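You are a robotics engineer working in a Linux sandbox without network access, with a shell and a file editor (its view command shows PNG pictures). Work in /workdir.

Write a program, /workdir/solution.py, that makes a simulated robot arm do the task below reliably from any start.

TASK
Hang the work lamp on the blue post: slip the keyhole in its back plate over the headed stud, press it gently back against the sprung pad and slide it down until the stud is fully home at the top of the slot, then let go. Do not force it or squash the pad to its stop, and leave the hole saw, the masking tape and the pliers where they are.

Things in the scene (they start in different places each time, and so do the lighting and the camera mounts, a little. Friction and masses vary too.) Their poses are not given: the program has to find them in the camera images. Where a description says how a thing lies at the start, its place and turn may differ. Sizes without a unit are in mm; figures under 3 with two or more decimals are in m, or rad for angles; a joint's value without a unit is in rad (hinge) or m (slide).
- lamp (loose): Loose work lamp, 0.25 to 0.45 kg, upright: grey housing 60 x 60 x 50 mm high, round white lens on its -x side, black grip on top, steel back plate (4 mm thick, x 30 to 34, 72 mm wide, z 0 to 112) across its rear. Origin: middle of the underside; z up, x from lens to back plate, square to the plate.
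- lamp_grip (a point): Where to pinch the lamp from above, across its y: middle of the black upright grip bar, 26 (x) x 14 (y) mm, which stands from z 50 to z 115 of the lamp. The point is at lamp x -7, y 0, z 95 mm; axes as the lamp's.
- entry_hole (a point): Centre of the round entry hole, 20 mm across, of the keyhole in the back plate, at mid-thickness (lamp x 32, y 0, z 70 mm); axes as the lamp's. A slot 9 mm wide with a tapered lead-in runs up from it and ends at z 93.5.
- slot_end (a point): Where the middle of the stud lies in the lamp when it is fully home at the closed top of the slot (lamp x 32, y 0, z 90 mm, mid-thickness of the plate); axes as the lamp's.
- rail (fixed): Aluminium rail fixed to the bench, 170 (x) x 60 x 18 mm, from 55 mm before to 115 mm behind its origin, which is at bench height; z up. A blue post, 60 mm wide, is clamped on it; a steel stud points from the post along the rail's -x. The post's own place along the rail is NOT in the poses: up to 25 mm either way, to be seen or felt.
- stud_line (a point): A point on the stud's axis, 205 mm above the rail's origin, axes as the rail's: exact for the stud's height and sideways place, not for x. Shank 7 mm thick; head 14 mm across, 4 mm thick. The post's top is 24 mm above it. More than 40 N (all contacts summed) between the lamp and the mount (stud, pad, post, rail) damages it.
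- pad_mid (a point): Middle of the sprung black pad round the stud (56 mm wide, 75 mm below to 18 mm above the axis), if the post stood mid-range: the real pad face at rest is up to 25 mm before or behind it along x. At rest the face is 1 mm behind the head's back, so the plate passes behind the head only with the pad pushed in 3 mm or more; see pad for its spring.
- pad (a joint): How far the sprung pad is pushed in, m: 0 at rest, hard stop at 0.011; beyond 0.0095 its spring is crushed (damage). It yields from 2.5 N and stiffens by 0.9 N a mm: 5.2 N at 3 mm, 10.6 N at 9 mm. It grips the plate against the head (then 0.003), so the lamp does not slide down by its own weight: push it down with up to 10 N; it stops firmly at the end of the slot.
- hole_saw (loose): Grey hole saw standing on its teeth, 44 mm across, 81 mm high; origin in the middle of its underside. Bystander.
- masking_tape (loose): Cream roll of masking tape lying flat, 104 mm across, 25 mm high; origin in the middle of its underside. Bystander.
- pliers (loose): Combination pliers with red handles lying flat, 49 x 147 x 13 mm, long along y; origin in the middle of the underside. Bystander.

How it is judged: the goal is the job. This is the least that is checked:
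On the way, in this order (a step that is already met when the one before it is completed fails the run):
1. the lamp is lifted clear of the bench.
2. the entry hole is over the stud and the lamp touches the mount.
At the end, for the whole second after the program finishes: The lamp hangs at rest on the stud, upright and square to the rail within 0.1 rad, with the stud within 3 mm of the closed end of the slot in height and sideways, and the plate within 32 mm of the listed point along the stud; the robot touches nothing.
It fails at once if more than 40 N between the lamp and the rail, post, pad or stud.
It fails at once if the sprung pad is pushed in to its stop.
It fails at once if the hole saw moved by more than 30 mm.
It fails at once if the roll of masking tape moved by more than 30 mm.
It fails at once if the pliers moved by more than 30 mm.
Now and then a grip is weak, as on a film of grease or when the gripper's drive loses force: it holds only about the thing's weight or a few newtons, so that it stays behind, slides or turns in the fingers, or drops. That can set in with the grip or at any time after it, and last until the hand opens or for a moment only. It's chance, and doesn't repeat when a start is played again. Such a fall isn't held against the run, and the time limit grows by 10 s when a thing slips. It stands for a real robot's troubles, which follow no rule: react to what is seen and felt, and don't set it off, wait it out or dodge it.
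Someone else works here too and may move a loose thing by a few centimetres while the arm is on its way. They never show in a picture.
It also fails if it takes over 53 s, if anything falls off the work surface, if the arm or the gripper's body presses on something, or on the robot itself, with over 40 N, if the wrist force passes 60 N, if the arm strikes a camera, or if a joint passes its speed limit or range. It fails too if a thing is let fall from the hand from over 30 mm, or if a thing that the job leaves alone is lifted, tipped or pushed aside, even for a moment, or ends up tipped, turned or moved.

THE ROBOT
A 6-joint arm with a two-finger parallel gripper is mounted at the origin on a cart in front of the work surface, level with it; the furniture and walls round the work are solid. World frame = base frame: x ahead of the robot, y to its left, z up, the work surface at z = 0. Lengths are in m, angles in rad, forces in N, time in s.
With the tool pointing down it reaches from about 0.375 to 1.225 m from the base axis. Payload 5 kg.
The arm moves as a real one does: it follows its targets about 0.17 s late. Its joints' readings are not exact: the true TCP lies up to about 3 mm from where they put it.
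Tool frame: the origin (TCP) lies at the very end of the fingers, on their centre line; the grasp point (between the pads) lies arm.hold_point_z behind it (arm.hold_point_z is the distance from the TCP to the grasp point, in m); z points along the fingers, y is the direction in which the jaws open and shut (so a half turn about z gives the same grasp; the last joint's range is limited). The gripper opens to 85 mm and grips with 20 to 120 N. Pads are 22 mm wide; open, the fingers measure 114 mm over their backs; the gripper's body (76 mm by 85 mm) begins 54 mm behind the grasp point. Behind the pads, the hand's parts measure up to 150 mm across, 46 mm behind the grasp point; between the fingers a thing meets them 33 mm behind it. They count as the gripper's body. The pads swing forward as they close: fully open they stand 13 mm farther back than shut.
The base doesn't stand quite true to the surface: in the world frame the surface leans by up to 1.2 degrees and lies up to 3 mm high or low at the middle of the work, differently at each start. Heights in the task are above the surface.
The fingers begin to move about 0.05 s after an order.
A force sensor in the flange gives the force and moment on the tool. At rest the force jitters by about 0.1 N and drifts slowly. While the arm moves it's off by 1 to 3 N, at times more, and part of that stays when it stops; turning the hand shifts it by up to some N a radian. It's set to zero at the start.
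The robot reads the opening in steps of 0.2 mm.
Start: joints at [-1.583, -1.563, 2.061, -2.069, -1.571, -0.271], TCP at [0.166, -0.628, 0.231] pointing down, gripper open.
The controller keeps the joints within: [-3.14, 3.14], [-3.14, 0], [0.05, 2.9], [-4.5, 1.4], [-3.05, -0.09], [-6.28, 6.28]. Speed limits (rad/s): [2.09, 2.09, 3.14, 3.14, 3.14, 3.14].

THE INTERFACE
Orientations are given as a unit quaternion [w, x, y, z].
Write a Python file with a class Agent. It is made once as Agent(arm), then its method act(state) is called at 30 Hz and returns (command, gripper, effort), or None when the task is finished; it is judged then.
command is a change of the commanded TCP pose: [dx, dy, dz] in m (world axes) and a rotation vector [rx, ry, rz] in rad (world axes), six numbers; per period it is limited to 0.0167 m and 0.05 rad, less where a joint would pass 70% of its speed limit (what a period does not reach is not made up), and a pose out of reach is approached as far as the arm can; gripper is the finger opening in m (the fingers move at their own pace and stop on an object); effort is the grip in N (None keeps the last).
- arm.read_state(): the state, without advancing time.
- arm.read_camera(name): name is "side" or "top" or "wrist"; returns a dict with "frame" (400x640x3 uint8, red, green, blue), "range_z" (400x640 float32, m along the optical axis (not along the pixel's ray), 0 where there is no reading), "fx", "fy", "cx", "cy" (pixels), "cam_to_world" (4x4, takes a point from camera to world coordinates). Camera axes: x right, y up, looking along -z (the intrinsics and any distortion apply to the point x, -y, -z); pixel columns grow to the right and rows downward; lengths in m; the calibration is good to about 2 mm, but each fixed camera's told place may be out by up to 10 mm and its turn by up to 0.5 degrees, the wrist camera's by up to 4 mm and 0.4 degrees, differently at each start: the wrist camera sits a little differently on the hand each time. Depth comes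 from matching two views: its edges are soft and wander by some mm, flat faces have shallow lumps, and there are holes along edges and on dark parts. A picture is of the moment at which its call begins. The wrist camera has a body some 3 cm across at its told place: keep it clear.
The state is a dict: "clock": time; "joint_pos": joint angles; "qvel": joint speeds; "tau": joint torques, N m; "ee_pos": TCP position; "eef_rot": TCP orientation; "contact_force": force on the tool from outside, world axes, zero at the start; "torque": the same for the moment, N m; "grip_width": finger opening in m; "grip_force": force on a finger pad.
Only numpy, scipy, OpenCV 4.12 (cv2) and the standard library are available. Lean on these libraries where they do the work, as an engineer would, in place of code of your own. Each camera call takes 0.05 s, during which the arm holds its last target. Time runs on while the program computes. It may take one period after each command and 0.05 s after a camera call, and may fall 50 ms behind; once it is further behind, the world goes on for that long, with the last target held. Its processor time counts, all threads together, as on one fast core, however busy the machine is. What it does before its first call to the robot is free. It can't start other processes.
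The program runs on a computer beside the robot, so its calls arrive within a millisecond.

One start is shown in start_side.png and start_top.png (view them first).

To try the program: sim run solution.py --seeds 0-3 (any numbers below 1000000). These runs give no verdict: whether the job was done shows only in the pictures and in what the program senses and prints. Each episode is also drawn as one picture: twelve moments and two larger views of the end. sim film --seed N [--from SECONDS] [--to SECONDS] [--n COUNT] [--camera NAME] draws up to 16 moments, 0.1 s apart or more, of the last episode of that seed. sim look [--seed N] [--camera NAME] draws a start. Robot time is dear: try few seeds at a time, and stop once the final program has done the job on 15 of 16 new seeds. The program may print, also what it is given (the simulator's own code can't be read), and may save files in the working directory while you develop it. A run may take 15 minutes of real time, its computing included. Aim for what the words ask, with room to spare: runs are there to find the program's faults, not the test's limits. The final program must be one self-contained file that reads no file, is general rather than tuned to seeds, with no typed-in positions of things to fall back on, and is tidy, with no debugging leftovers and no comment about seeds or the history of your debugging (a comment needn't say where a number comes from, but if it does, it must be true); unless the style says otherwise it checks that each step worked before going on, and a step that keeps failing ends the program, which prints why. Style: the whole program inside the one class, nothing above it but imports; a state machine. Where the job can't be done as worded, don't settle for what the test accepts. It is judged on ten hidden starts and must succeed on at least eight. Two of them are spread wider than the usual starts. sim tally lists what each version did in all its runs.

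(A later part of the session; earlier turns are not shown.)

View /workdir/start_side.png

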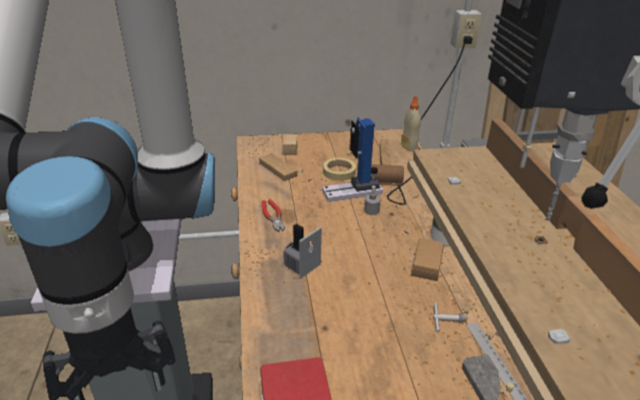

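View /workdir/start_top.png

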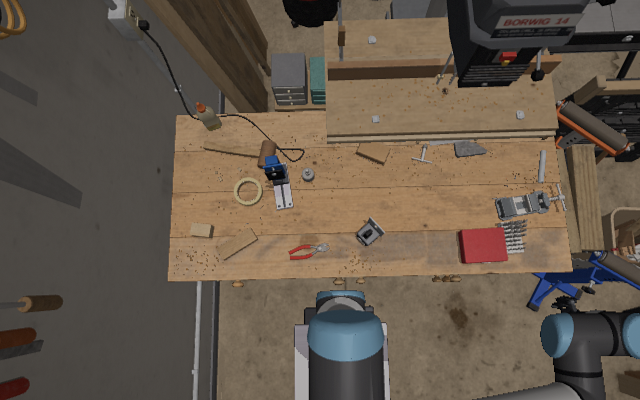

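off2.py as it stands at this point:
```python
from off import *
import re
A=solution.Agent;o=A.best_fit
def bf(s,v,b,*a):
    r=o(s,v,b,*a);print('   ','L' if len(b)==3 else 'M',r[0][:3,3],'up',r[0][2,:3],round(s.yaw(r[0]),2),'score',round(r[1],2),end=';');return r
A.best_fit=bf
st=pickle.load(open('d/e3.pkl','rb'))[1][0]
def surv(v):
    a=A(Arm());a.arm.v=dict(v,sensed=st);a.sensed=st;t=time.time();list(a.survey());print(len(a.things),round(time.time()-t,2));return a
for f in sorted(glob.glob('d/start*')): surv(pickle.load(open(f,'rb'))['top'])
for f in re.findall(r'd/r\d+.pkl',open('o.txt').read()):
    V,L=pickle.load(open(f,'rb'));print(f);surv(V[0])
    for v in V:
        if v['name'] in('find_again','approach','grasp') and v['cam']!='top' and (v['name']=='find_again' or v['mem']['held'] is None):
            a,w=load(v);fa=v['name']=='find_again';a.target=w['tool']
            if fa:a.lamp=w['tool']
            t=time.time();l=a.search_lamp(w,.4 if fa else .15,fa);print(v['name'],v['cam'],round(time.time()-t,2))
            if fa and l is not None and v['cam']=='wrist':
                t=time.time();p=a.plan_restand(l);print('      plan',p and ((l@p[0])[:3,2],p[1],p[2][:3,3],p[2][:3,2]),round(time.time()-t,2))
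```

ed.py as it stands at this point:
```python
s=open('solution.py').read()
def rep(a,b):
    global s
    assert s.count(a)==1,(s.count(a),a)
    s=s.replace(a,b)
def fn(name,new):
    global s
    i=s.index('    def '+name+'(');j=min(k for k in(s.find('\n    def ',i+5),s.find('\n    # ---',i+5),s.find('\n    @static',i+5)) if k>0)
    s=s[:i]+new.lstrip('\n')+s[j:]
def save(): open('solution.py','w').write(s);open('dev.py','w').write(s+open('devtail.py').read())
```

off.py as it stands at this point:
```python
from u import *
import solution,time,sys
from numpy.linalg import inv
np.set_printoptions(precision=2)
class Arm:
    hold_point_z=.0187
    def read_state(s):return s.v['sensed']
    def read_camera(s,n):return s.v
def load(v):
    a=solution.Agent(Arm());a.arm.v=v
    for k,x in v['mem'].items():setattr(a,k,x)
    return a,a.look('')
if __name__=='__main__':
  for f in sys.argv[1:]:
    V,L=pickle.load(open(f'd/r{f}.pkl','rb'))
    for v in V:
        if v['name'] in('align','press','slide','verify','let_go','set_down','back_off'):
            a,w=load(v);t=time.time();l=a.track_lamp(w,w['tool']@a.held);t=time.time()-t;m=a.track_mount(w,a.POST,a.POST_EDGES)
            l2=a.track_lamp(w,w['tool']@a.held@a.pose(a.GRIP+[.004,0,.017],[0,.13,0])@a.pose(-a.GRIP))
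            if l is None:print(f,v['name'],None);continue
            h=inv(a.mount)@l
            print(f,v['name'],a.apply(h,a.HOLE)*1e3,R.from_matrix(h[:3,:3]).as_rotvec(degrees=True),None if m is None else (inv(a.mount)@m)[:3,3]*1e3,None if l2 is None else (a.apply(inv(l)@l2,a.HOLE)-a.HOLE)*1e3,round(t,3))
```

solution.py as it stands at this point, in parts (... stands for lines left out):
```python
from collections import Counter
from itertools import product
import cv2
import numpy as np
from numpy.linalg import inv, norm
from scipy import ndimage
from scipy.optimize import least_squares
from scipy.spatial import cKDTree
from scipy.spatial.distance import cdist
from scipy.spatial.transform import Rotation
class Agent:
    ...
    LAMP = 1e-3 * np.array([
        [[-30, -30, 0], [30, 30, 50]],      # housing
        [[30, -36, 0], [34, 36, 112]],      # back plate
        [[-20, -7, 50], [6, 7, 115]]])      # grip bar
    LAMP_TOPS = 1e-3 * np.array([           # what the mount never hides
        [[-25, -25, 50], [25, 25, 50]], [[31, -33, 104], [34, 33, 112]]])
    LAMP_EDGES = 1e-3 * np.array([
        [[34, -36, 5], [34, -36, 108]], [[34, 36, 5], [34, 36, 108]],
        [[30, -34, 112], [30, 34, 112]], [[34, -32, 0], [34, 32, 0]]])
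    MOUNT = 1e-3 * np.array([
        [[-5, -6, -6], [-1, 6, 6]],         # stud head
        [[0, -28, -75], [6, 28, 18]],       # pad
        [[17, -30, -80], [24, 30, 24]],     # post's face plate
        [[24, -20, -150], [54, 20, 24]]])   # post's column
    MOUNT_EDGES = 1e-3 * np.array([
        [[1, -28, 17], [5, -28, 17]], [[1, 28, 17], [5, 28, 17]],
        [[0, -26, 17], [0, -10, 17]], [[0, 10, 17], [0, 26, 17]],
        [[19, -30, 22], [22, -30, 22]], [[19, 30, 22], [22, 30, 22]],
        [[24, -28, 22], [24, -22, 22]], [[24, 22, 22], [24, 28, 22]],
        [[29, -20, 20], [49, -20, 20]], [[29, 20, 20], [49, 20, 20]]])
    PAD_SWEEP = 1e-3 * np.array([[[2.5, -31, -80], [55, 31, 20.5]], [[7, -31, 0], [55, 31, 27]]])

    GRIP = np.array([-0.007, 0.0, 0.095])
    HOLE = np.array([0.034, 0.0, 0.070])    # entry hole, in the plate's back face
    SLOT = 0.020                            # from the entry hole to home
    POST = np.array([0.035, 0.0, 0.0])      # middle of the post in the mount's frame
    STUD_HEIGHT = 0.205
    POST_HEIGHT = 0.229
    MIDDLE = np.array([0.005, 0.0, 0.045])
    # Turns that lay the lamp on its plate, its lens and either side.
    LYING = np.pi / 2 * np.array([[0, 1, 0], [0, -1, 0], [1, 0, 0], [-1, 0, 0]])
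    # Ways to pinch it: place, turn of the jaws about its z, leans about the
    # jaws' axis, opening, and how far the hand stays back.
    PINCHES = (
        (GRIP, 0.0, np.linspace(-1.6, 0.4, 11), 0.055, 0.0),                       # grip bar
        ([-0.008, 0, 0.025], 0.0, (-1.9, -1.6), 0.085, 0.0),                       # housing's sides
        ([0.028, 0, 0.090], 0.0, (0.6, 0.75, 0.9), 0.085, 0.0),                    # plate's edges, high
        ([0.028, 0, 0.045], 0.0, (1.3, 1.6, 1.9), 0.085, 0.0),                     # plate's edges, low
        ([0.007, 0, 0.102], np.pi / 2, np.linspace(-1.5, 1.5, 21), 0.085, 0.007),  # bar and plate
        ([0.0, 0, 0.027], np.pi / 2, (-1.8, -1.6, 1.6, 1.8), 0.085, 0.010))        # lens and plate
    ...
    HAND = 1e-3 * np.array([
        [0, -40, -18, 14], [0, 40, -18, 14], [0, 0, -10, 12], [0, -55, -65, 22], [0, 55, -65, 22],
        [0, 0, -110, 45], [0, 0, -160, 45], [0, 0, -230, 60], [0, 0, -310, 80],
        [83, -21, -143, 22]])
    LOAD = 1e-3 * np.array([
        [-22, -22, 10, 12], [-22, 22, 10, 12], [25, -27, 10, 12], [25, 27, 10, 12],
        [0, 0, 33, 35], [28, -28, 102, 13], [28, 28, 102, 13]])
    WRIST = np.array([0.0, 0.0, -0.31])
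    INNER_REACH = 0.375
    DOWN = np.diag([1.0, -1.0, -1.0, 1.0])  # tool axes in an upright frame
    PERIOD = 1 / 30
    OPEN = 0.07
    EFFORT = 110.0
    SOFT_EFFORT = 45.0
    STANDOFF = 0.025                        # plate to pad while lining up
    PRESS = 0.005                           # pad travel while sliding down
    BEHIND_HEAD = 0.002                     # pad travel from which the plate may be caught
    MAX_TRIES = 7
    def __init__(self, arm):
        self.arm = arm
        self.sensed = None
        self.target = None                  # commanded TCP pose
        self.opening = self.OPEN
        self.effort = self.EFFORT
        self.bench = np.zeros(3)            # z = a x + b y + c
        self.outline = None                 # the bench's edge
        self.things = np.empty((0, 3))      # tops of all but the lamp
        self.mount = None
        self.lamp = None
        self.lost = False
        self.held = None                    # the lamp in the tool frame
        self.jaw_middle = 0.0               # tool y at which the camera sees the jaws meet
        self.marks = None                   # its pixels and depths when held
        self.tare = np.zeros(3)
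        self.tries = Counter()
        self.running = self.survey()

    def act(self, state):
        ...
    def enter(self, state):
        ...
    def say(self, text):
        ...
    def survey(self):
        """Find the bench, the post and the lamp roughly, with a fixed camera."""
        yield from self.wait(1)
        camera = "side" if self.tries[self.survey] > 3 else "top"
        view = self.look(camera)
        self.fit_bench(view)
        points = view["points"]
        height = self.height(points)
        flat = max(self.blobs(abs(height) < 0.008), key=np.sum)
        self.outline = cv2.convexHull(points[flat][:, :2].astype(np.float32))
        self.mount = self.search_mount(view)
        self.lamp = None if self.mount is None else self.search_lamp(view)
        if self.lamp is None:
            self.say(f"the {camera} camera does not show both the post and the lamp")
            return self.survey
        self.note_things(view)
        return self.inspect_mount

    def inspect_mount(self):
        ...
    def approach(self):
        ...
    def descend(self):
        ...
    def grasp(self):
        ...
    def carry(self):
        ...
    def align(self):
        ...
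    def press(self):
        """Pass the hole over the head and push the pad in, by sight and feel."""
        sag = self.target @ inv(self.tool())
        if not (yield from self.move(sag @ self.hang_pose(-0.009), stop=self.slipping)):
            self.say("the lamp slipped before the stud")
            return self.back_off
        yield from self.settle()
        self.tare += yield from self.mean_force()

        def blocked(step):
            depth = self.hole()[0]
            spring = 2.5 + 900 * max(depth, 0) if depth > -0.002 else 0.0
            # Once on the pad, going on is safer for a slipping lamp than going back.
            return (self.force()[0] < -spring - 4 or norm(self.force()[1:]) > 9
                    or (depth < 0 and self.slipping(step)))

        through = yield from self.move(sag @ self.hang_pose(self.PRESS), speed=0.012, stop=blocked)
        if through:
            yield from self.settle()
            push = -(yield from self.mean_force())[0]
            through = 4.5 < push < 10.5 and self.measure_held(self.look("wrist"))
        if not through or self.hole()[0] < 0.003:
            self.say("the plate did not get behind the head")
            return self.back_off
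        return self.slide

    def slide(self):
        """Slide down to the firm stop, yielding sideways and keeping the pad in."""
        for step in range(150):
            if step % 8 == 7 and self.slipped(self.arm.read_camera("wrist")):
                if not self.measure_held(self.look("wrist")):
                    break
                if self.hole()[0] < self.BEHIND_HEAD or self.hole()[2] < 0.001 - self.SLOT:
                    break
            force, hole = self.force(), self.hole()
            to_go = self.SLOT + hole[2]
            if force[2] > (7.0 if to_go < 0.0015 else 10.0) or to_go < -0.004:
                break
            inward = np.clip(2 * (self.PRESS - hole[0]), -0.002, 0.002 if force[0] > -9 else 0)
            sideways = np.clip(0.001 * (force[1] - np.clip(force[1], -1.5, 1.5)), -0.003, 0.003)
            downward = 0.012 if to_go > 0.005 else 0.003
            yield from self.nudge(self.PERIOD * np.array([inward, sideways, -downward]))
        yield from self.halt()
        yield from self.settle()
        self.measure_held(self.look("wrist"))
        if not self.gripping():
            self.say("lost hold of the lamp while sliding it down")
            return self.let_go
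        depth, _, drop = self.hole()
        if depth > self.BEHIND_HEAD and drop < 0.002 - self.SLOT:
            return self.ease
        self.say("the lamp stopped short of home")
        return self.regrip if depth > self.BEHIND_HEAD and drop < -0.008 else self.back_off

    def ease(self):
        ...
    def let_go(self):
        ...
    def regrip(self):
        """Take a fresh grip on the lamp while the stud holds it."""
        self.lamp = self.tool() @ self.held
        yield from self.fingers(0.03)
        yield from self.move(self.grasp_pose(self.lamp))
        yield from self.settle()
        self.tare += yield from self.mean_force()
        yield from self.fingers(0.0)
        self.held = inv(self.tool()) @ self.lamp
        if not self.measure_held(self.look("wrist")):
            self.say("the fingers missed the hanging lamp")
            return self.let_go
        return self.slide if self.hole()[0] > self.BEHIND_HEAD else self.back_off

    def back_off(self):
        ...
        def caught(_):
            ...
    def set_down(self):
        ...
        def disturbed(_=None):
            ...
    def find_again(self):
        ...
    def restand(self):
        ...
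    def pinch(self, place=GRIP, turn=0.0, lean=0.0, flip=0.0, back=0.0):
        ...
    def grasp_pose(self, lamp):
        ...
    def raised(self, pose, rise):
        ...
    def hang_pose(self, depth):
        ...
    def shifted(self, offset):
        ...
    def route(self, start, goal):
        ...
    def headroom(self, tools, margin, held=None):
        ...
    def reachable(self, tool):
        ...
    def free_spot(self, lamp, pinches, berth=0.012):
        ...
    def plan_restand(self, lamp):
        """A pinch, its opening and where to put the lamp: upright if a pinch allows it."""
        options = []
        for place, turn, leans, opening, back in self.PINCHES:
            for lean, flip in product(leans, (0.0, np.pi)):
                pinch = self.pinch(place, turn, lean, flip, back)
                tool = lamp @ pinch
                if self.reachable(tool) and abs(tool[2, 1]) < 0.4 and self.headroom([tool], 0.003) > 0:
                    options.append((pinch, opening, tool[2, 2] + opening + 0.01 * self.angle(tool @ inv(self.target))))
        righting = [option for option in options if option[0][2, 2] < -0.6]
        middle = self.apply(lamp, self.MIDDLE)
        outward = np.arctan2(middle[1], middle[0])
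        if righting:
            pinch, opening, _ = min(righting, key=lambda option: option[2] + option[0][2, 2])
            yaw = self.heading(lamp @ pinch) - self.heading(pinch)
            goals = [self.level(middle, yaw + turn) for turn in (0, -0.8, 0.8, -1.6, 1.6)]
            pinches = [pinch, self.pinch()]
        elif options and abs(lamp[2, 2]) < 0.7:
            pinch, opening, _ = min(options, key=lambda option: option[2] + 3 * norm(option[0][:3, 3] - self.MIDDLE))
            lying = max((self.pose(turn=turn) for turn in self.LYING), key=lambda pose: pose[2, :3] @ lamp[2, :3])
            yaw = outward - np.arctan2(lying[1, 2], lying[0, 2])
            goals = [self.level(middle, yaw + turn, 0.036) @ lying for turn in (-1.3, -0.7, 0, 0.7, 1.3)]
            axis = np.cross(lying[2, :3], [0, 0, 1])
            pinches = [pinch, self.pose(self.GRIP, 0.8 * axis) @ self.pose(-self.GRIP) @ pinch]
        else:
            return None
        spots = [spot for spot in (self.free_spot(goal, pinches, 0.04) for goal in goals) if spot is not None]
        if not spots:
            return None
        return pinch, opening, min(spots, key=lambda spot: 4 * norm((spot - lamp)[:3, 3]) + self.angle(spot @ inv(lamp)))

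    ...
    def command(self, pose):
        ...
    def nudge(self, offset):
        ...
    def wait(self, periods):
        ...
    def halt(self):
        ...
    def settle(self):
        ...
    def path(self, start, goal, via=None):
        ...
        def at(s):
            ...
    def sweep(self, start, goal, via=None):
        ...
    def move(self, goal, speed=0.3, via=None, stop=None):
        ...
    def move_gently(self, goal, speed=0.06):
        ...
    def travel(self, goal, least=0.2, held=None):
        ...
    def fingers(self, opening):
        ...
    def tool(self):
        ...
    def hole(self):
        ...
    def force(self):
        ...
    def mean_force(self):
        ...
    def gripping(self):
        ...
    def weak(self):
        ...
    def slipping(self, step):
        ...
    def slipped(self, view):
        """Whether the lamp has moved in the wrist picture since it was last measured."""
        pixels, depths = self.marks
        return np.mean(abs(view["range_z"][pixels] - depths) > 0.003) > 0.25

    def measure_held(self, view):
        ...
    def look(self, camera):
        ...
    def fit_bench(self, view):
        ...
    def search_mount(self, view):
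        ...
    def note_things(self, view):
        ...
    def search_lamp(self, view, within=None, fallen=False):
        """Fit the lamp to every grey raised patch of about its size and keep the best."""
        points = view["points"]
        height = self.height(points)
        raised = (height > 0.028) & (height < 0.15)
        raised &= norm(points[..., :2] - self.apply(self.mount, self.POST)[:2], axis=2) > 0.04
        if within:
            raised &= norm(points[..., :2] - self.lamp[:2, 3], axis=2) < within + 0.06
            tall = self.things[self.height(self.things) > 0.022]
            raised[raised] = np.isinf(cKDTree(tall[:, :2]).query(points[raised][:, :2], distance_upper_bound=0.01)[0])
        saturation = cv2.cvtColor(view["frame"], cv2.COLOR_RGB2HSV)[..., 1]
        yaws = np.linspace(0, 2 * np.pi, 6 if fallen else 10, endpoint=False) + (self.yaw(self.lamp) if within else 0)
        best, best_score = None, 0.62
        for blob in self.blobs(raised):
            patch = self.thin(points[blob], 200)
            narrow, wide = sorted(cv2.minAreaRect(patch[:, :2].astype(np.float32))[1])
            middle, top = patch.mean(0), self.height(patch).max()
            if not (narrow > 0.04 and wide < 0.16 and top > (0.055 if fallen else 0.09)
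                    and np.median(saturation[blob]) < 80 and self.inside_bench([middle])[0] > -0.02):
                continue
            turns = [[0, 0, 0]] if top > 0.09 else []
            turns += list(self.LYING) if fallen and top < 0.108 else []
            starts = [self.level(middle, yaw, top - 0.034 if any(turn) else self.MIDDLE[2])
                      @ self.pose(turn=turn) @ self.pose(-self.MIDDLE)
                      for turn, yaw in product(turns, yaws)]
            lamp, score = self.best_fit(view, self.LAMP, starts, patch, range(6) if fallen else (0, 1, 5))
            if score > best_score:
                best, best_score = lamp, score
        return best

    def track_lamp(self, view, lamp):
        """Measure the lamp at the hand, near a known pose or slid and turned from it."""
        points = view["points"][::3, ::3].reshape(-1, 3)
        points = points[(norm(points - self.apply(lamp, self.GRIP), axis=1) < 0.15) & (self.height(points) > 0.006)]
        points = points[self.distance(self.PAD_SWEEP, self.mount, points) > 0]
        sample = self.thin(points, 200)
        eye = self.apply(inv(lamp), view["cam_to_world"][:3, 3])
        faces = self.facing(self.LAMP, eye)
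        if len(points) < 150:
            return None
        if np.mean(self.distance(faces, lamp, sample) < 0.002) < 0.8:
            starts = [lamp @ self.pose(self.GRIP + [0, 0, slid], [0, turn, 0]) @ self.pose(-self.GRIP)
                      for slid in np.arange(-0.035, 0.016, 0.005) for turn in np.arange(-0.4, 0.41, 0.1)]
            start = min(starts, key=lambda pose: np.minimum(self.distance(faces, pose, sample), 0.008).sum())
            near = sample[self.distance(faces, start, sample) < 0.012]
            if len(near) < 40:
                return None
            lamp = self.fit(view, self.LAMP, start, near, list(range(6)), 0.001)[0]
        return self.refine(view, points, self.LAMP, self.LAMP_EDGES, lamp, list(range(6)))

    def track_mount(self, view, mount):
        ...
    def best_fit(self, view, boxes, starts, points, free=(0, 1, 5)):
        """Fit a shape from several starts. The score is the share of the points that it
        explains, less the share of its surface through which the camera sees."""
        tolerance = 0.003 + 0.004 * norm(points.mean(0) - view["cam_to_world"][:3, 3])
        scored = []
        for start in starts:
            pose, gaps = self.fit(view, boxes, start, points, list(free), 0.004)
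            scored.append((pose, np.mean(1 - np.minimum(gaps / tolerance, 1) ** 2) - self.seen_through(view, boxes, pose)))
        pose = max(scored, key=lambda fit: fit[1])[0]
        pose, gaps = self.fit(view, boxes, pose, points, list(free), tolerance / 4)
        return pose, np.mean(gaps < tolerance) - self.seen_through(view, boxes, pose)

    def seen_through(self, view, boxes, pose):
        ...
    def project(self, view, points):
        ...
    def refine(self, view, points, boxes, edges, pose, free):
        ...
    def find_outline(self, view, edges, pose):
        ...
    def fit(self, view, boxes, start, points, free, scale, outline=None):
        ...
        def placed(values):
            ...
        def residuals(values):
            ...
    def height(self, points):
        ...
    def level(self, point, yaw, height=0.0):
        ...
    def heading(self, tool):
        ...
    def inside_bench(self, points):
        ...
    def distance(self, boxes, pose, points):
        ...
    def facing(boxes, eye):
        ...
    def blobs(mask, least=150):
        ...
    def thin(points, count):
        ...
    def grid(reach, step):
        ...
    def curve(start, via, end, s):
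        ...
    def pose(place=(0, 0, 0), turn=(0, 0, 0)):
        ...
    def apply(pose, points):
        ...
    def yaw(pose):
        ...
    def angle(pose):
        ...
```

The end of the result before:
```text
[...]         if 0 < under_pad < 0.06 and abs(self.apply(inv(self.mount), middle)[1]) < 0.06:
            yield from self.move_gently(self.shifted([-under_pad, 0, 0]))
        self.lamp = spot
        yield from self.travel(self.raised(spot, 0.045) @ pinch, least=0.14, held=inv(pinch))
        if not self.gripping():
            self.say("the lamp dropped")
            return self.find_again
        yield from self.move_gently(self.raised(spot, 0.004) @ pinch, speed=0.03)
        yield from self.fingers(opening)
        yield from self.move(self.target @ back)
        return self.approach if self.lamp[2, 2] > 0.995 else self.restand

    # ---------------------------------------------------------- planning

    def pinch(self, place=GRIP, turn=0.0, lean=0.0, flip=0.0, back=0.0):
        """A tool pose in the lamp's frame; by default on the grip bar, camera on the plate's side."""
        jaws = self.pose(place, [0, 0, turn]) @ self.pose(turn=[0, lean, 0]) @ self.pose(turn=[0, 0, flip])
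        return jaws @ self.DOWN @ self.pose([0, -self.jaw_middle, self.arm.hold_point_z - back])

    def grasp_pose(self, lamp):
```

```bash
cd /workdir; python3 - <<'E'
from ed import *
import ed
rep('''        raised &= norm(points[..., :2] - self.apply(self.mount, self.POST)[:2], axis=2) > 0.04
''','''        raised[raised] = self.distance(self.MOUNT_BASE, self.mount, points[raised]) > (0 if within else 0.015)
''')
rep('''            tall = self.things[self.height(self.things) > 0.022]
''','''            off_post = norm((self.things - self.apply(self.mount, self.POST))[:, :2], axis=1) > 0.06
            tall = self.things[off_post & (self.height(self.things) > 0.022)]
''')
rep('''    PAD_SWEEP = 1e-3 * np.array([[[2.5, -31, -80], [55, 31, 20.5]], [[7, -31, 0], [55, 31, 27]]])
''','''    # Room taken by the mount, in which no point is counted as the lamp's.
    MOUNT_TOP = 1e-3 * np.array([[[2.5, -31, -80], [55, 31, 20.5]], [[7, -31, 0], [55, 31, 27]]])
    MOUNT_BASE = 1e-3 * np.array([[[8, -36, -205], [100, 36, 0]], [[-4, -34, -80], [8, 34, 0]]])
''')
rep("self.PAD_SWEEP","self.MOUNT_TOP")
ed.s=ed.s.replace("self.outline = None                 # the bench's edge","self.bench_edge = None").replace("self.outline","self.bench_edge")
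rep('''        self.jaw_middle = 0.0               # tool y at which the camera sees the jaws meet
        self.marks = None                   # its pixels and depths when held
''','''        self.marks = None                   # pixels and depths of the held lamp
        self.jaw_middle = 0.0               # tool y at which the camera sees the jaws meet
''')
rep("        self.lost = False\n","        self.lost = False                   # whether the last wide search failed\n")
rep("    MIDDLE = np.array([0.005, 0.0, 0.045])\n","\n")
rep("    GRIP = np.array([-0.007, 0.0, 0.095])\n","    GRIP = np.array([-0.007, 0.0, 0.095])\n    MIDDLE = np.array([0.005, 0.0, 0.045])  # of the lamp's bulk\n")
rep("- depths) > 0.003) > 0.25","- depths) > 0.0022) > 0.3")
rep("(7.0 if to_go < 0.0015 else 10.0)","(7.0 if to_go < 0.0015 else 12.0)")
rep('''        self.tare += yield from self.mean_force()

        def blocked''','''        self.tare += yield from self.mean_force()
        if self.weak() or self.slipped(self.arm.read_camera("wrist")):
            self.say("the lamp slipped before the stud")
            return self.back_off

        def blocked''')
rep('''                    options.append((pinch, opening, tool[2, 2] + opening + 0.01 * self.angle(tool @ inv(self.target))))''','''                    cost = tool[2, 2] + opening + 0.01 * self.angle(tool @ inv(self.target))
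                    options.append((pinch, opening, cost))''')
rep('''        return pinch, opening, min(spots, key=lambda spot: 4 * norm((spot - lamp)[:3, 3]) + self.angle(spot @ inv(lamp)))''','''        nearest = min(spots, key=lambda spot: 4 * norm((spot - lamp)[:3, 3]) + self.angle(spot @ inv(lamp)))
        return pinch, opening, nearest''')
rep('''            scored.append((pose, np.mean(1 - np.minimum(gaps / tolerance, 1) ** 2) - self.seen_through(view, boxes, pose)))''','''            closeness = np.mean(1 - np.minimum(gaps / tolerance, 1) ** 2)
            scored.append((pose, closeness - self.seen_through(view, boxes, pose)))''')
rep('''            axis = np.cross(lying''','''            # Leave room for the leaning pinch that will stand it up next.
            axis = np.cross(lying''')
t=open('devtail.py').read().replace("'outline'","'bench_edge'");open('devtail.py','w').write(t)
t=open('off.py').read().replace("setattr(a,k,x)","setattr(a,k.replace('outline','bench_edge'),x)");open('off.py','w').write(t)
save()
E
awk 'length>120' solution.py; ls d/r*.pkl | head -12 > o.txt; OMP_NUM_THREADS=1 python3 off2.py | grep -o 'L \[[^]]*\][^;]*score [-0-9.]*' | awk '{print $NF}' | sort -n | uniq -c | paste -s
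cat dev.py - > dev2.py <<'E'

Dev=Agent
class Agent(Dev):
    n=0;m=0
    def press(s):
        s.n+=1
        if s.n<3: s.mount=s.mount@s.pose([0,.0045,0] if s.n==1 else [0,0,.005])
        return (yield from super().press())
    def ease(s):
        s.m+=1
        r=yield from super().ease()
        return s.regrip if s.m==1 else r
E
sim run dev2.py --seeds 5 | cut -c1-170
```

```text
      3 0.22	      1 0.24	      1 0.26	      1 0.29	      1 0.31	      1 0.32	      1 0.33	      1 0.34	      1 0.35	      3 0.36	      1 0.37	      2 0.39	      1 0.4	      1 0.41	      1 0.44	      1 0.46	      1 0.47	      1 0.49	      1 0.62	      1 0.68	      1 0.76	      1 0.77	      1 0.78	      2 0.79	      5 0.8	      1 0.81	      3 0.82	      2 0.83	      3 0.85	      4 0.86	      5 0.87	      3 0.88	      4 0.89	      6 0.9	      8 0.91	     14 0.92	      4 0.93	      2 0.94
seed 5: ran (44.87 s, 0.22 s of it while the program computed)
  peaks (forces smoothed over 0.04 s; joint_speed as a share of its limit): {'wrist_N': 11.73, 'joint_speed': 0.35}
  printed:
      0.0 s  > inspect_mount 
      4.0 s  > approach 
      7.1 s  > descend lamp [ 0.43 -0.17 -0.  ] yaw -3.02 clear 1.000
      9.6 s  > grasp 
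     10.2 s  > carry hole [ -95.2  -406.   -134.84] F [ 6.7  -2.76  2.75] inhand [ 0.15  0.   -0.71] [-0.18 -0.02 -0.2 ] g 107
     14.7 s  > align hole [-32.15  -0.04  -2.92] F [-2.06 -4.17 -3.75] inhand [ 0.15  0.   -0.71] [-0.18 -0.02 -0.2 ] g 107
     15.0 s  > press hole [-25.7    0.05  -0.51] F [-2.69 -3.89 -3.83] inhand [ 0.15 -0.1  -0.64] [-0.11 -0.   -0.11] g 107
     16.7 s  the plate did not get behind the head
     16.7 s  > back_off hole [-3.58 -0.16 -0.12] F [-4.67 -3.43  0.86] inhand [ 0.15 -0.1  -0.64] [-0.11 -0.   -0.11] g 107
     17.6 s  > align hole [-15.87  -0.03  -0.19] F [-0.11  0.07 -0.03] inhand [ 0.14 -0.1  -0.67] [-0.03  0.07 -0.46] g 107
     18.5 s  > press hole [-25.46   0.21   0.07] F [ 0.42  0.24 -0.12] inhand [ 0.16 -0.1  -0.66] [-0.07 -0.   -0.15] g 107
     21.3 s  > slide hole [ 4.16 -0.39 -0.73] F [-5.92 -0.5  -0.72] inhand [ 0.09 -0.09 -0.65] [-0.04  0.2  -0.34] g 108
     26.3 s  > ease hole [  4.52  -0.28 -24.61] F [-6.06 -0.26  1.78] inhand [ 0.11  0.02 -0.7 ] [-0.12 -0.03 -0.25] g 109
     26.7 s  > regrip hole [  3.63  -0.28 -24.63] F [-5.26 -0.12  1.99] inhand [ 0.11  0.02 -0.7 ] [-0.12 -0.03 -0.25] g 109
     28.1 s  > slide hole [  2.75  -0.47 -24.98] F [-1.73  0.21  2.45] inhand [-0.95  0.05 -0.55] [ 0.09 -0.16 -0.41] g 107
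     28.3 s  > ease hole [  2.84  -0.51 -24.92] F [-0.91  0.39  1.4 ] inhand [-0.96 -0.12 -0.7 ] [-0.01 -0.38 -0.25] g 107
     28.6 s  > let_go hole [  2.82  -0.54 -24.96] F [-0.92  0.51  0.8 ] inhand [-0.96 -0.12 -0.7 ] [-0.01 -0.38 -0.25] g 107
     29.2 s  the lamp does not hang at home
     29.2 s  > regrip hole [  2.65  -0.41 -24.85] F [ 0.2   0.08 -0.12] inhand [-1.04 -0.08 -0.44] [ 0.23 -0.19 -0.23] g 0
     30.7 s  > slide hole [  2.8   -0.54 -24.96] F [-1.93 -0.49  2.52] inhand [ 0.15  0.06 -0.2 ] [ 0.03  0.   -0.31] g 107
     30.9 s  > ease hole [  2.72  -0.44 -24.95] F [-0.99 -0.3   1.31] inhand [ 0.05  0.02 -0.22] [-0.09 -0.   -0.03] g 107
     31.3 s  > let_go hole [  2.7   -0.44 -24.96] F [-0.68 -0.37  1.03] inhand [ 0.05  0.02 -0.22] [-0.09 -0.   -0.03] g 107
     31.9 s  the lamp does not hang at home
     31.9 s  > regrip hole [  2.68  -0.48 -24.87] F [ 0.04  0.14 -0.23] inhand [ 0.05  0.03 -0.08] [ 0.02  0.04 -0.15] g 0
     33.2 s  > slide hole [  2.79  -0.24 -24.97] F [-1.58 -0.5   2.33] inhand [ 0.13  0.28 -0.14] [-0.06  0.03 -0.05] g 107
     33.5 s  > ease hole [  2.69  -0.59 -24.96] F [-1.1  -0.41  1.45] inhand [ 0.06 -0.19 -0.15] [0.03 0.06 0.05] g 107
     33.9 s  > let_go hole [  2.7   -0.58 -24.94] F [-0.54 -0.61  1.09] inhand [ 0.06 -0.19 -0.15] [0.03 0.06 0.05] g 107
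     34.4 s  the lamp does not hang at home
     34.4 s  > regrip hole [  2.85  -0.36 -24.82] F [0.05 0.08 0.12] inhand [ 0.13  0.05 -0.09] [ 0.13 -0.08  0.01] g 0
     35.8 s  > slide hole [  2.7   -0.49 -25.01] F [-1.71 -0.36  2.66] inhand [-0.09  0.04 -0.16] [-0.16  0.18 -0.18] g 107
     36.0 s  > ease hole [  2.8   -0.25 -24.9 ] F [-1.02 -0.41  1.47] inhand [-0.04  0.22 -0.17] [-0.16  0.04 -0.09] g 107
     36.4 s  > let_go hole [  2.78  -0.25 -24.92] F [-1.08 -0.53  1.26] inhand [-0.04  0.22 -0.17] [-0.16  0.04 -0.09] g 107
     37.0 s  the lamp does not hang at home
     37.0 s  > regrip hole [  2.7   -0.33 -24.81] F [0.24 0.07 0.15] inhand [-0.14 -0.09 -0.04] [0.13 0.04 0.05] g 0
     38.4 s  > slide hole [  2.8   -0.59 -24.95] F [-1.78 -0.73  2.58] inhand [ 0.1  -0.14 -0.19] [-0.14  0.06 -0.08] g 107
     38.6 s  > ease hole [  2.8   -0.2  -24.98] F [-1.28 -0.66  1.44] inhand [ 0.14  0.23 -0.21] [-0.09  0.08 -0.12] g 107
     39.0 s  > let_go hole [  2.82  -0.22 -24.97] F [-0.84 -0.05  0.93] inhand [ 0.14  0.23 -0.21] [-0.09  0.08 -0.12] g 107
     39.5 s  the lamp does not hang at home
     39.5 s  > regrip hole [  2.7   -0.37 -24.85] F [-0.19  0.03  0.17] inhand [ 0.02 -0.13 -0.07] [0.03 0.04 0.09] g 0
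     40.9 s  > slide hole [  2.63  -0.32 -25.02] F [-2.   -0.59  2.4 ] inhand [-0.02  0.15 -0.16] [-0.01  0.12 -0.15] g 107
     41.1 s  > ease hole [  2.74  -0.39 -24.98] F [-1.21 -0.32  1.52] inhand [ 0.05  0.08 -0.17] [-0.05  0.08 -0.11] g 107
     41.5 s  > let_go hole [  2.7   -0.36 -24.99] F [-0.63 -0.08  0.9 ] inhand [ 0.05  0.08 -0.17] [-0.05  0.08 -0.11] g 107
     42.1 s  the lamp does not hang at home
     42.1 s  > regrip hole [  2.82  -0.2  -24.84] F [ 0.06  0.29 -0.35] inhand [ 0.11  0.1  -0.1 ] [ 0.01 -0.08  0.07] g 0
     43.5 s  > slide hole [  2.69  -0.18 -24.99] F [-2.12 -1.07  2.68] inhand [-0.08  0.21 -0.13] [-0.16  0.17 -0.16] g 107
     43.5 s  giving up: the step 'slide' keeps failing
    d/r83567.pkl
seed 5 drawn, picture: /workdir/pics/film_64_5.png
1 run
```

```bash
cd /workdir; OMP_NUM_THREADS=1 python3 off2.py | grep -E 'score 0.6[0-9]' | sed 's/up \[[^]]*\]//g'; sim run solution.py --seeds 1000-1015 | grep -v printed: | sed 's/(forces smoothed.*limit)//' | cut -c1-170
```

```text
    L [0.64 0.21 0.08]  -1.38 score 0.68;find_again side 0.12
    L [0.66 0.17 0.13]  -0.34 score 0.62;find_again side 0.1
seed 1000: ran (21.84 s, 0.11 s of it while the program computed)
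  peaks : {'wrist_N': 9.76, 'joint_speed': 0.36}; upsets: ['lamp was moved 30 mm at 4.8 s']
     20.5 s  the lamp hangs 0.3 mm from home, 0.005 rad off square
seed 1001: ran (28.82 s, 0.1 s of it while the program computed)
  peaks : {'wrist_N': 9.91, 'joint_speed': 0.48}; upsets: ['lamp was moved 31 mm at 6.1 s']
      9.9 s  the grip weakened or the lamp slipped on the way
     12.2 s  the grip weakened or the lamp slipped on the way
     27.5 s  the lamp hangs 0.3 mm from home, 0.006 rad off square
seed 1002: ran (23.23 s, 0.12 s of it while the program computed)
  peaks : {'wrist_N': 9.56, 'joint_speed': 0.37}
     21.9 s  the lamp hangs 0.4 mm from home, 0.006 rad off square
seed 1003: ran (21.07 s, 0.2 s of it while the program computed)
  peaks : {'wrist_N': 9.07, 'joint_speed': 0.37}; upsets: ['lamp was moved 34 mm at 4.6 s']
     19.8 s  the lamp hangs 0.2 mm from home, 0.003 rad off square
seed 1004: ran (20.64 s, 0.21 s of it while the program computed)
  peaks : {'wrist_N': 9.1, 'joint_speed': 0.59}; upsets: ['lamp was moved 32 mm at 4.3 s']
     19.3 s  the lamp hangs 0.4 mm from home, 0.002 rad off square
seed 1005: ran (21.56 s, 0.17 s of it while the program computed)
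  peaks : {'wrist_N': 9.72, 'joint_speed': 0.51}
     20.3 s  the lamp hangs 0.1 mm from home, 0.005 rad off square
seed 1006: ran (22.49 s, 0.11 s of it while the program computed)
  peaks : {'wrist_N': 8.89, 'joint_speed': 0.36}; upsets: ['lamp was moved 27 mm at 5.3 s']
     21.2 s  the lamp hangs 0.7 mm from home, 0.004 rad off square
seed 1007: ran (23.09 s, 0.17 s of it while the program computed)
  peaks : {'wrist_N': 9.38, 'joint_speed': 0.37}; upsets: ['lamp was moved 19 mm at 4.9 s']
     21.8 s  the lamp hangs 0.5 mm from home, 0.009 rad off square
seed 1008: ran (24.18 s, 0.2 s of it while the program computed)
  peaks : {'wrist_N': 9.64, 'joint_speed': 0.53}; upsets: ['lamp was moved 19 mm at 5.7 s']
     22.9 s  the lamp hangs 0.4 mm from home, 0.004 rad off square
seed 1009: ran (21.42 s, 0.12 s of it while the program computed)
  peaks : {'wrist_N': 9.22, 'joint_speed': 0.31}; upsets: ['lamp was moved 32 mm at 4.9 s']
     20.1 s  the lamp hangs 0.4 mm from home, 0.004 rad off square
seed 1010: ran (22.77 s, 0.1 s of it while the program computed)
  peaks : {'wrist_N': 8.94, 'joint_speed': 0.39}
     21.5 s  the lamp hangs 0.1 mm from home, 0.002 rad off square
seed 1011: ran (23.06 s, 0.12 s of it while the program computed)
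  peaks : {'wrist_N': 9.23, 'joint_speed': 0.35}; upsets: ['lamp was moved 32 mm at 5.8 s']
     21.8 s  the lamp hangs 0.2 mm from home, 0.009 rad off square
seed 1012: ran (25.78 s, 0.15 s of it while the program computed)
  peaks : {'wrist_N': 9.78, 'joint_speed': 0.51}
     24.5 s  the lamp hangs 0.4 mm from home, 0.006 rad off square
seed 1013: ran (25.33 s, 0.18 s of it while the program computed)
  peaks : {'wrist_N': 9.3, 'joint_speed': 0.53}; upsets: ['lamp was moved 30 mm at 5.5 s']
      9.4 s  the grip weakened or the lamp slipped on the way
     24.0 s  the lamp hangs 0.3 mm from home, 0.006 rad off square
seed 1014: ran (40.84 s, 0.12 s of it while the program computed)
  peaks : {'wrist_N': 10.2, 'joint_speed': 0.39}
     17.6 s  the plate did not get behind the head
     19.3 s  the lamp slipped before the stud
     29.1 s  the plate did not get behind the head
     39.5 s  the lamp hangs 0.2 mm from home, 0.002 rad off square
seed 1015: ran (22.57 s, 0.18 s of it while the program computed)
  peaks : {'wrist_N': 10.12, 'joint_speed': 0.37}; upsets: ['lamp was moved 29 mm at 5.4 s']
     21.3 s  the lamp hangs 0.2 mm from home, 0.004 rad off square
seed 1000 drawn, picture: /workdir/pics/film_80_1000.png
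seed 1001 drawn, picture: /workdir/pics/film_80_1001.png
seed 1002 drawn, picture: /workdir/pics/film_80_1002.png
seed 1003 drawn, picture: /workdir/pics/film_80_1003.png
seed 1004 drawn, picture: /workdir/pics/film_80_1004.png
seed 1005 drawn, picture: /workdir/pics/film_80_1005.png
seed 1006 drawn, picture: /workdir/pics/film_80_1006.png
seed 1007 drawn, picture: /workdir/pics/film_80_1007.png
seed 1008 drawn, picture: /workdir/pics/film_80_1008.png
seed 1009 drawn, picture: /workdir/pics/film_80_1009.png
seed 1010 drawn, picture: /workdir/pics/film_80_1010.png
seed 1011 drawn, picture: /workdir/pics/film_80_1011.png
seed 1012 drawn, picture: /workdir/pics/film_80_1012.png
seed 1013 drawn, picture: /workdir/pics/film_80_1013.png
seed 1014 drawn, picture: /workdir/pics/film_80_1014.png
seed 1015 drawn, picture: /workdir/pics/film_80_1015.png
16 run
```

```bash
cd /workdir; python3 -c "
import cv2,numpy as np
im=[cv2.resize(cv2.imread(f'pics/film_80_{s}.png')[675:,:600],(480,360)) for s in range(1000,1016)]
cv2.imwrite('m.png',np.vstack([np.hstack(im[i:i+4]) for i in range(0,16,4)]))"; f=$(sim film --seed 1014 --from 15 --to 33 --n 16 --camera wrist | grep -o '/workdir.*png'); cp $f m2.png; sim tally | tail -25
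```

View /workdir/m.png

View /workdir/m2.png

```text
versions 1-1: 2 runs
version 2, dump.py: 14 runs, on seeds 0-13; peak wrist force 0 N, highest fall 0 mm, largest shift of a thing to be left alone 0 mm
version 3, ex.py: 2 runs, on seeds 3-4; peak wrist force 7 N, highest fall 0 mm, largest shift of a thing to be left alone 0 mm
version 4, dev.py: 2 runs, on seeds 0-1; peak wrist force 5 N, highest fall 0 mm, largest shift of a thing to be left alone 0 mm
version 5, dev.py: 4 runs, on seeds 0-3; peak wrist force 14 N, highest fall 0 mm, largest shift of a thing to be left alone 0 mm
version 6, dev.py: 8 runs, on seeds 4-11; peak wrist force 97 N, highest fall 0 mm, largest shift of a thing to be left alone 0 mm
version 7, dev2.py: 6 runs, on seeds 20-25; peak wrist force 0 N, highest fall 0 mm, largest shift of a thing to be left alone 0 mm
version 8, dev2.py: 6 runs, on seeds 20-25; peak wrist force 8 N, highest fall 106 mm, largest shift of a thing to be left alone 65 mm
version 9, dev2.py: 6 runs, on seeds 20-25; peak wrist force 63 N, highest fall 86 mm, largest shift of a thing to be left alone 21 mm
version 10, dev2.py: 7 runs, on seeds 25-31; peak wrist force 42 N, highest fall 92 mm, largest shift of a thing to be left alone 57 mm
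version 11, dev2.py: 6 runs, on seeds 25-30; peak wrist force 14 N, highest fall 488 mm, largest shift of a thing to be left alone 31 mm
version 12, dev2.py: 1 runs, on seeds 5; peak wrist force 12 N, highest fall 0 mm, largest shift of a thing to be left alone 0 mm
version 13, solution.py as it stands: 16 runs, on seeds 1000-1015; peak wrist force 10 N, highest fall 0 mm, largest shift of a thing to be left alone 0 mm
```

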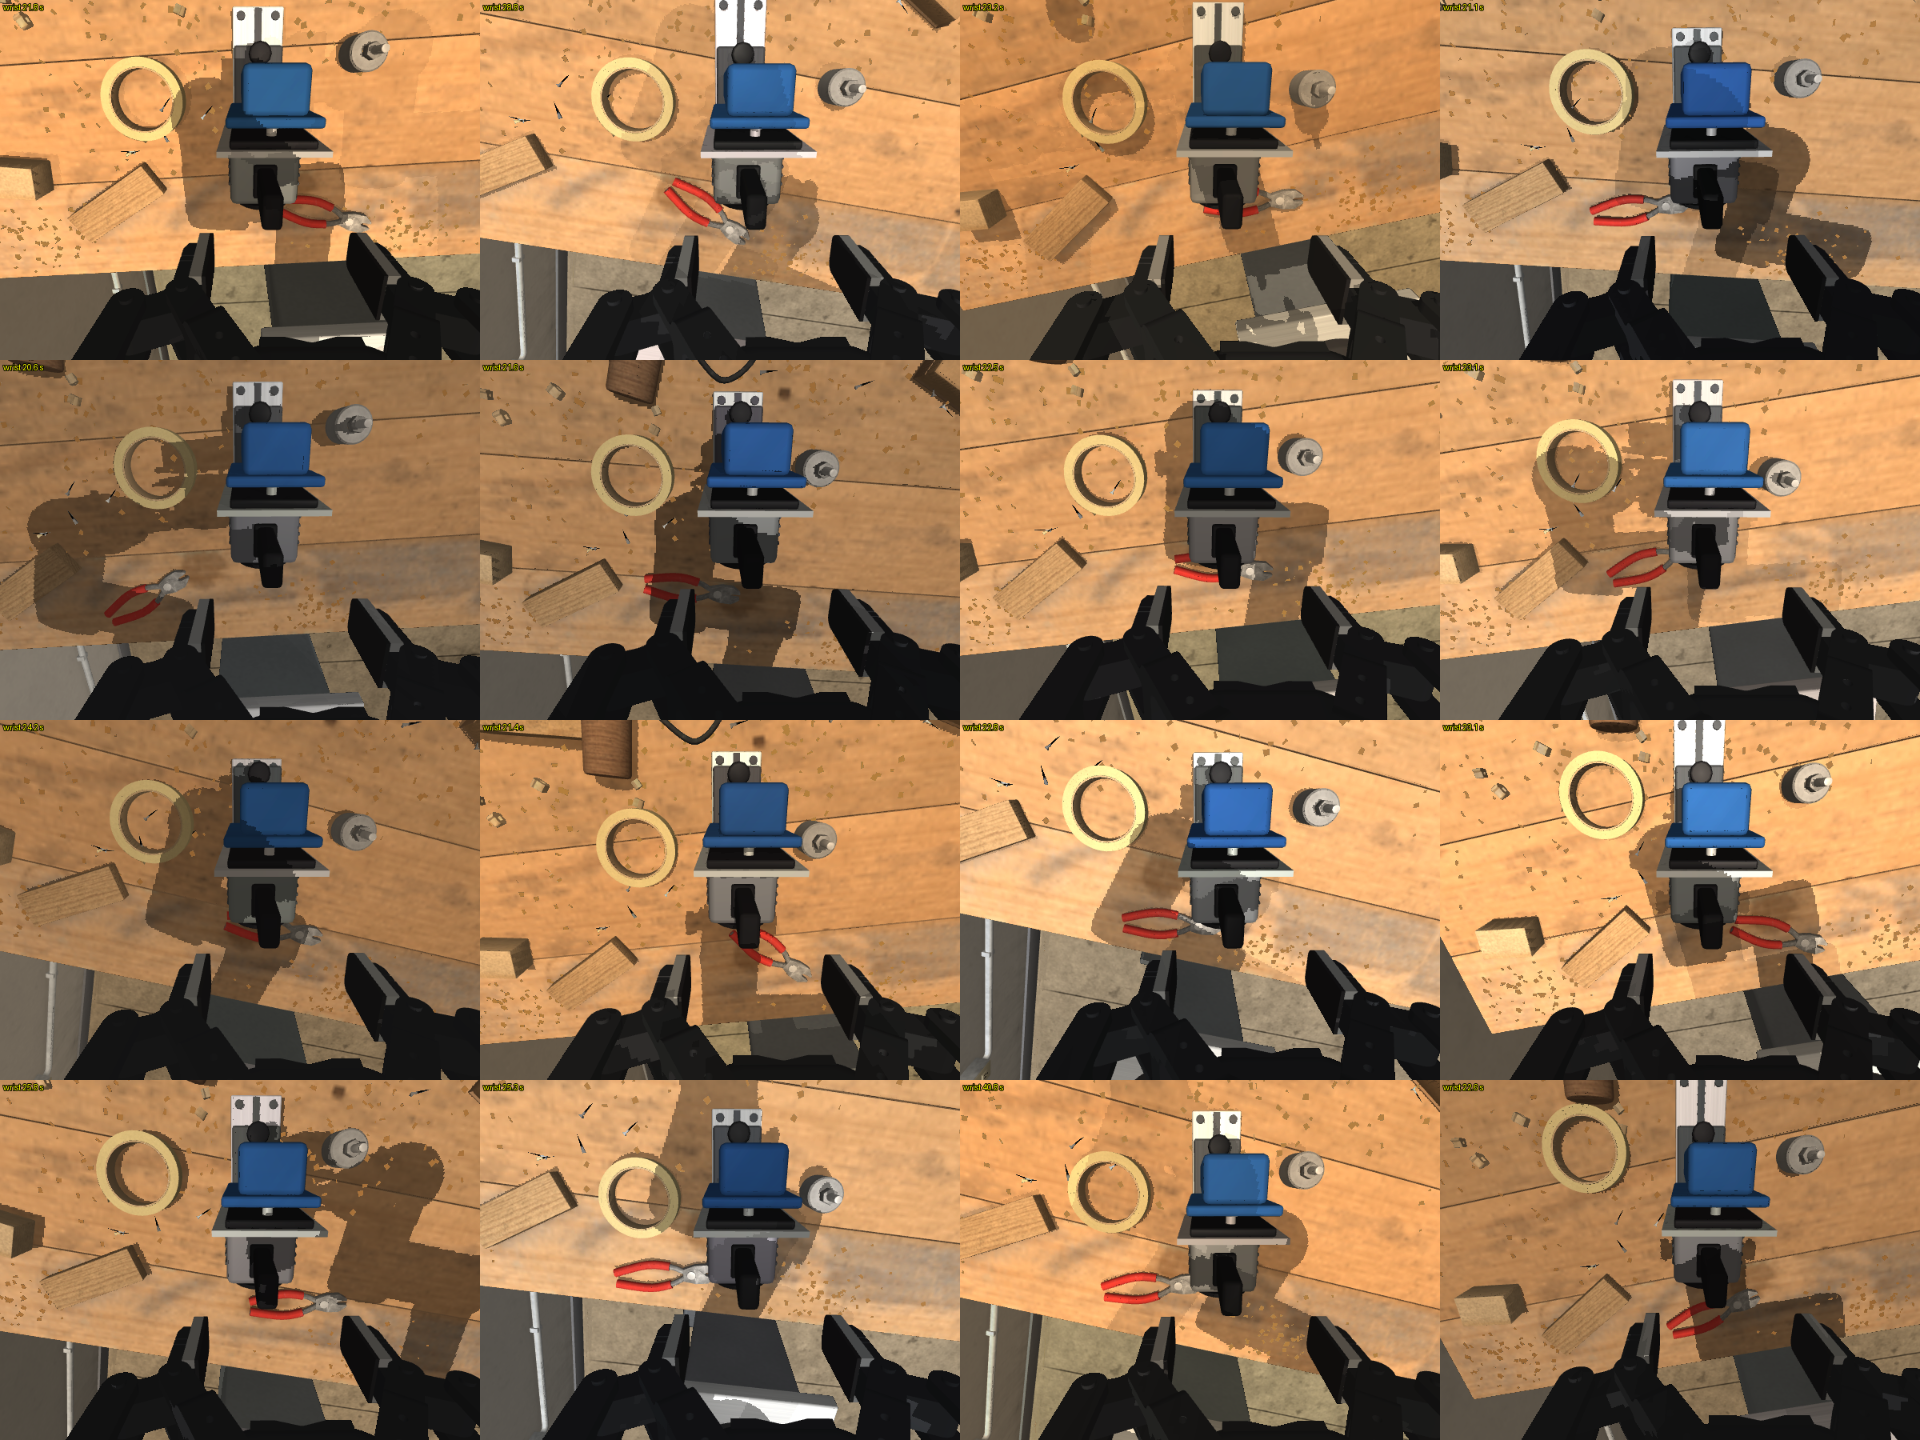

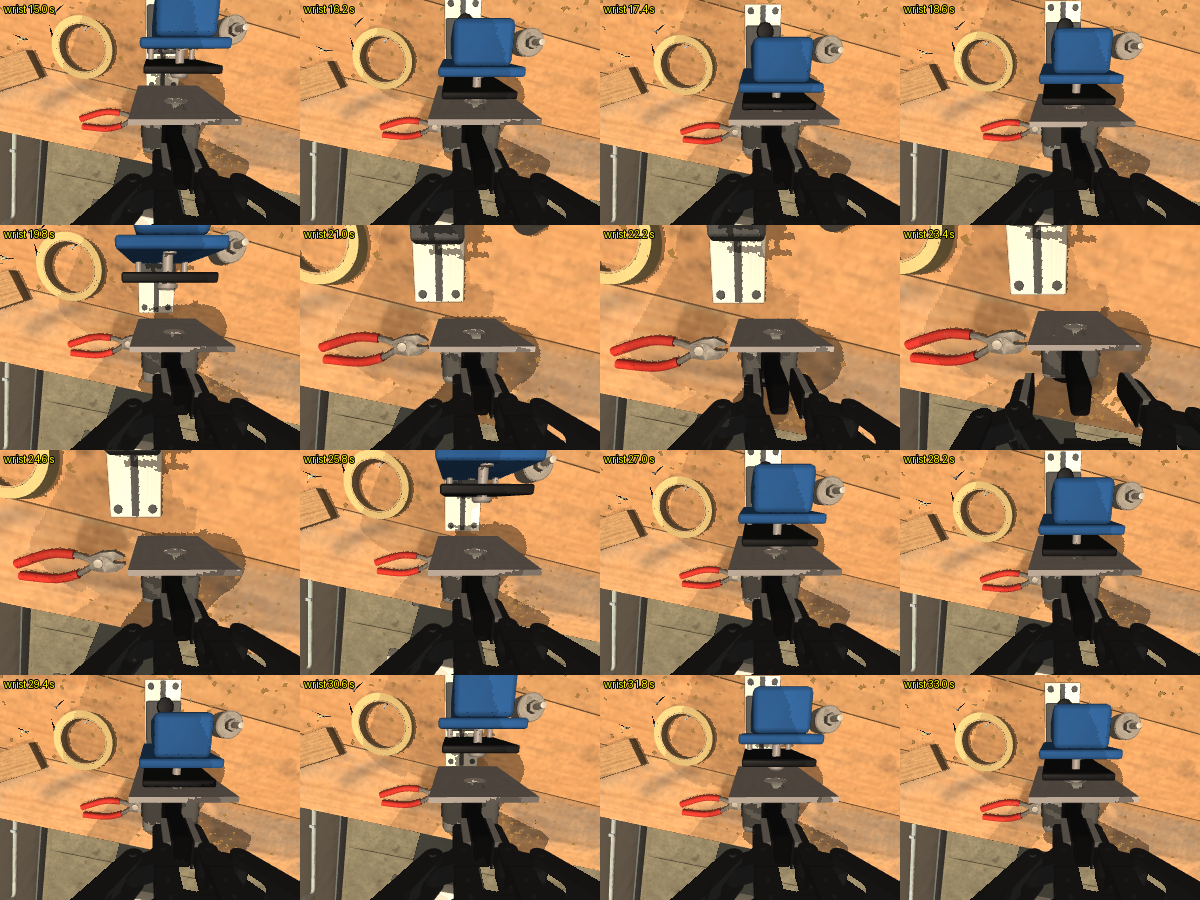

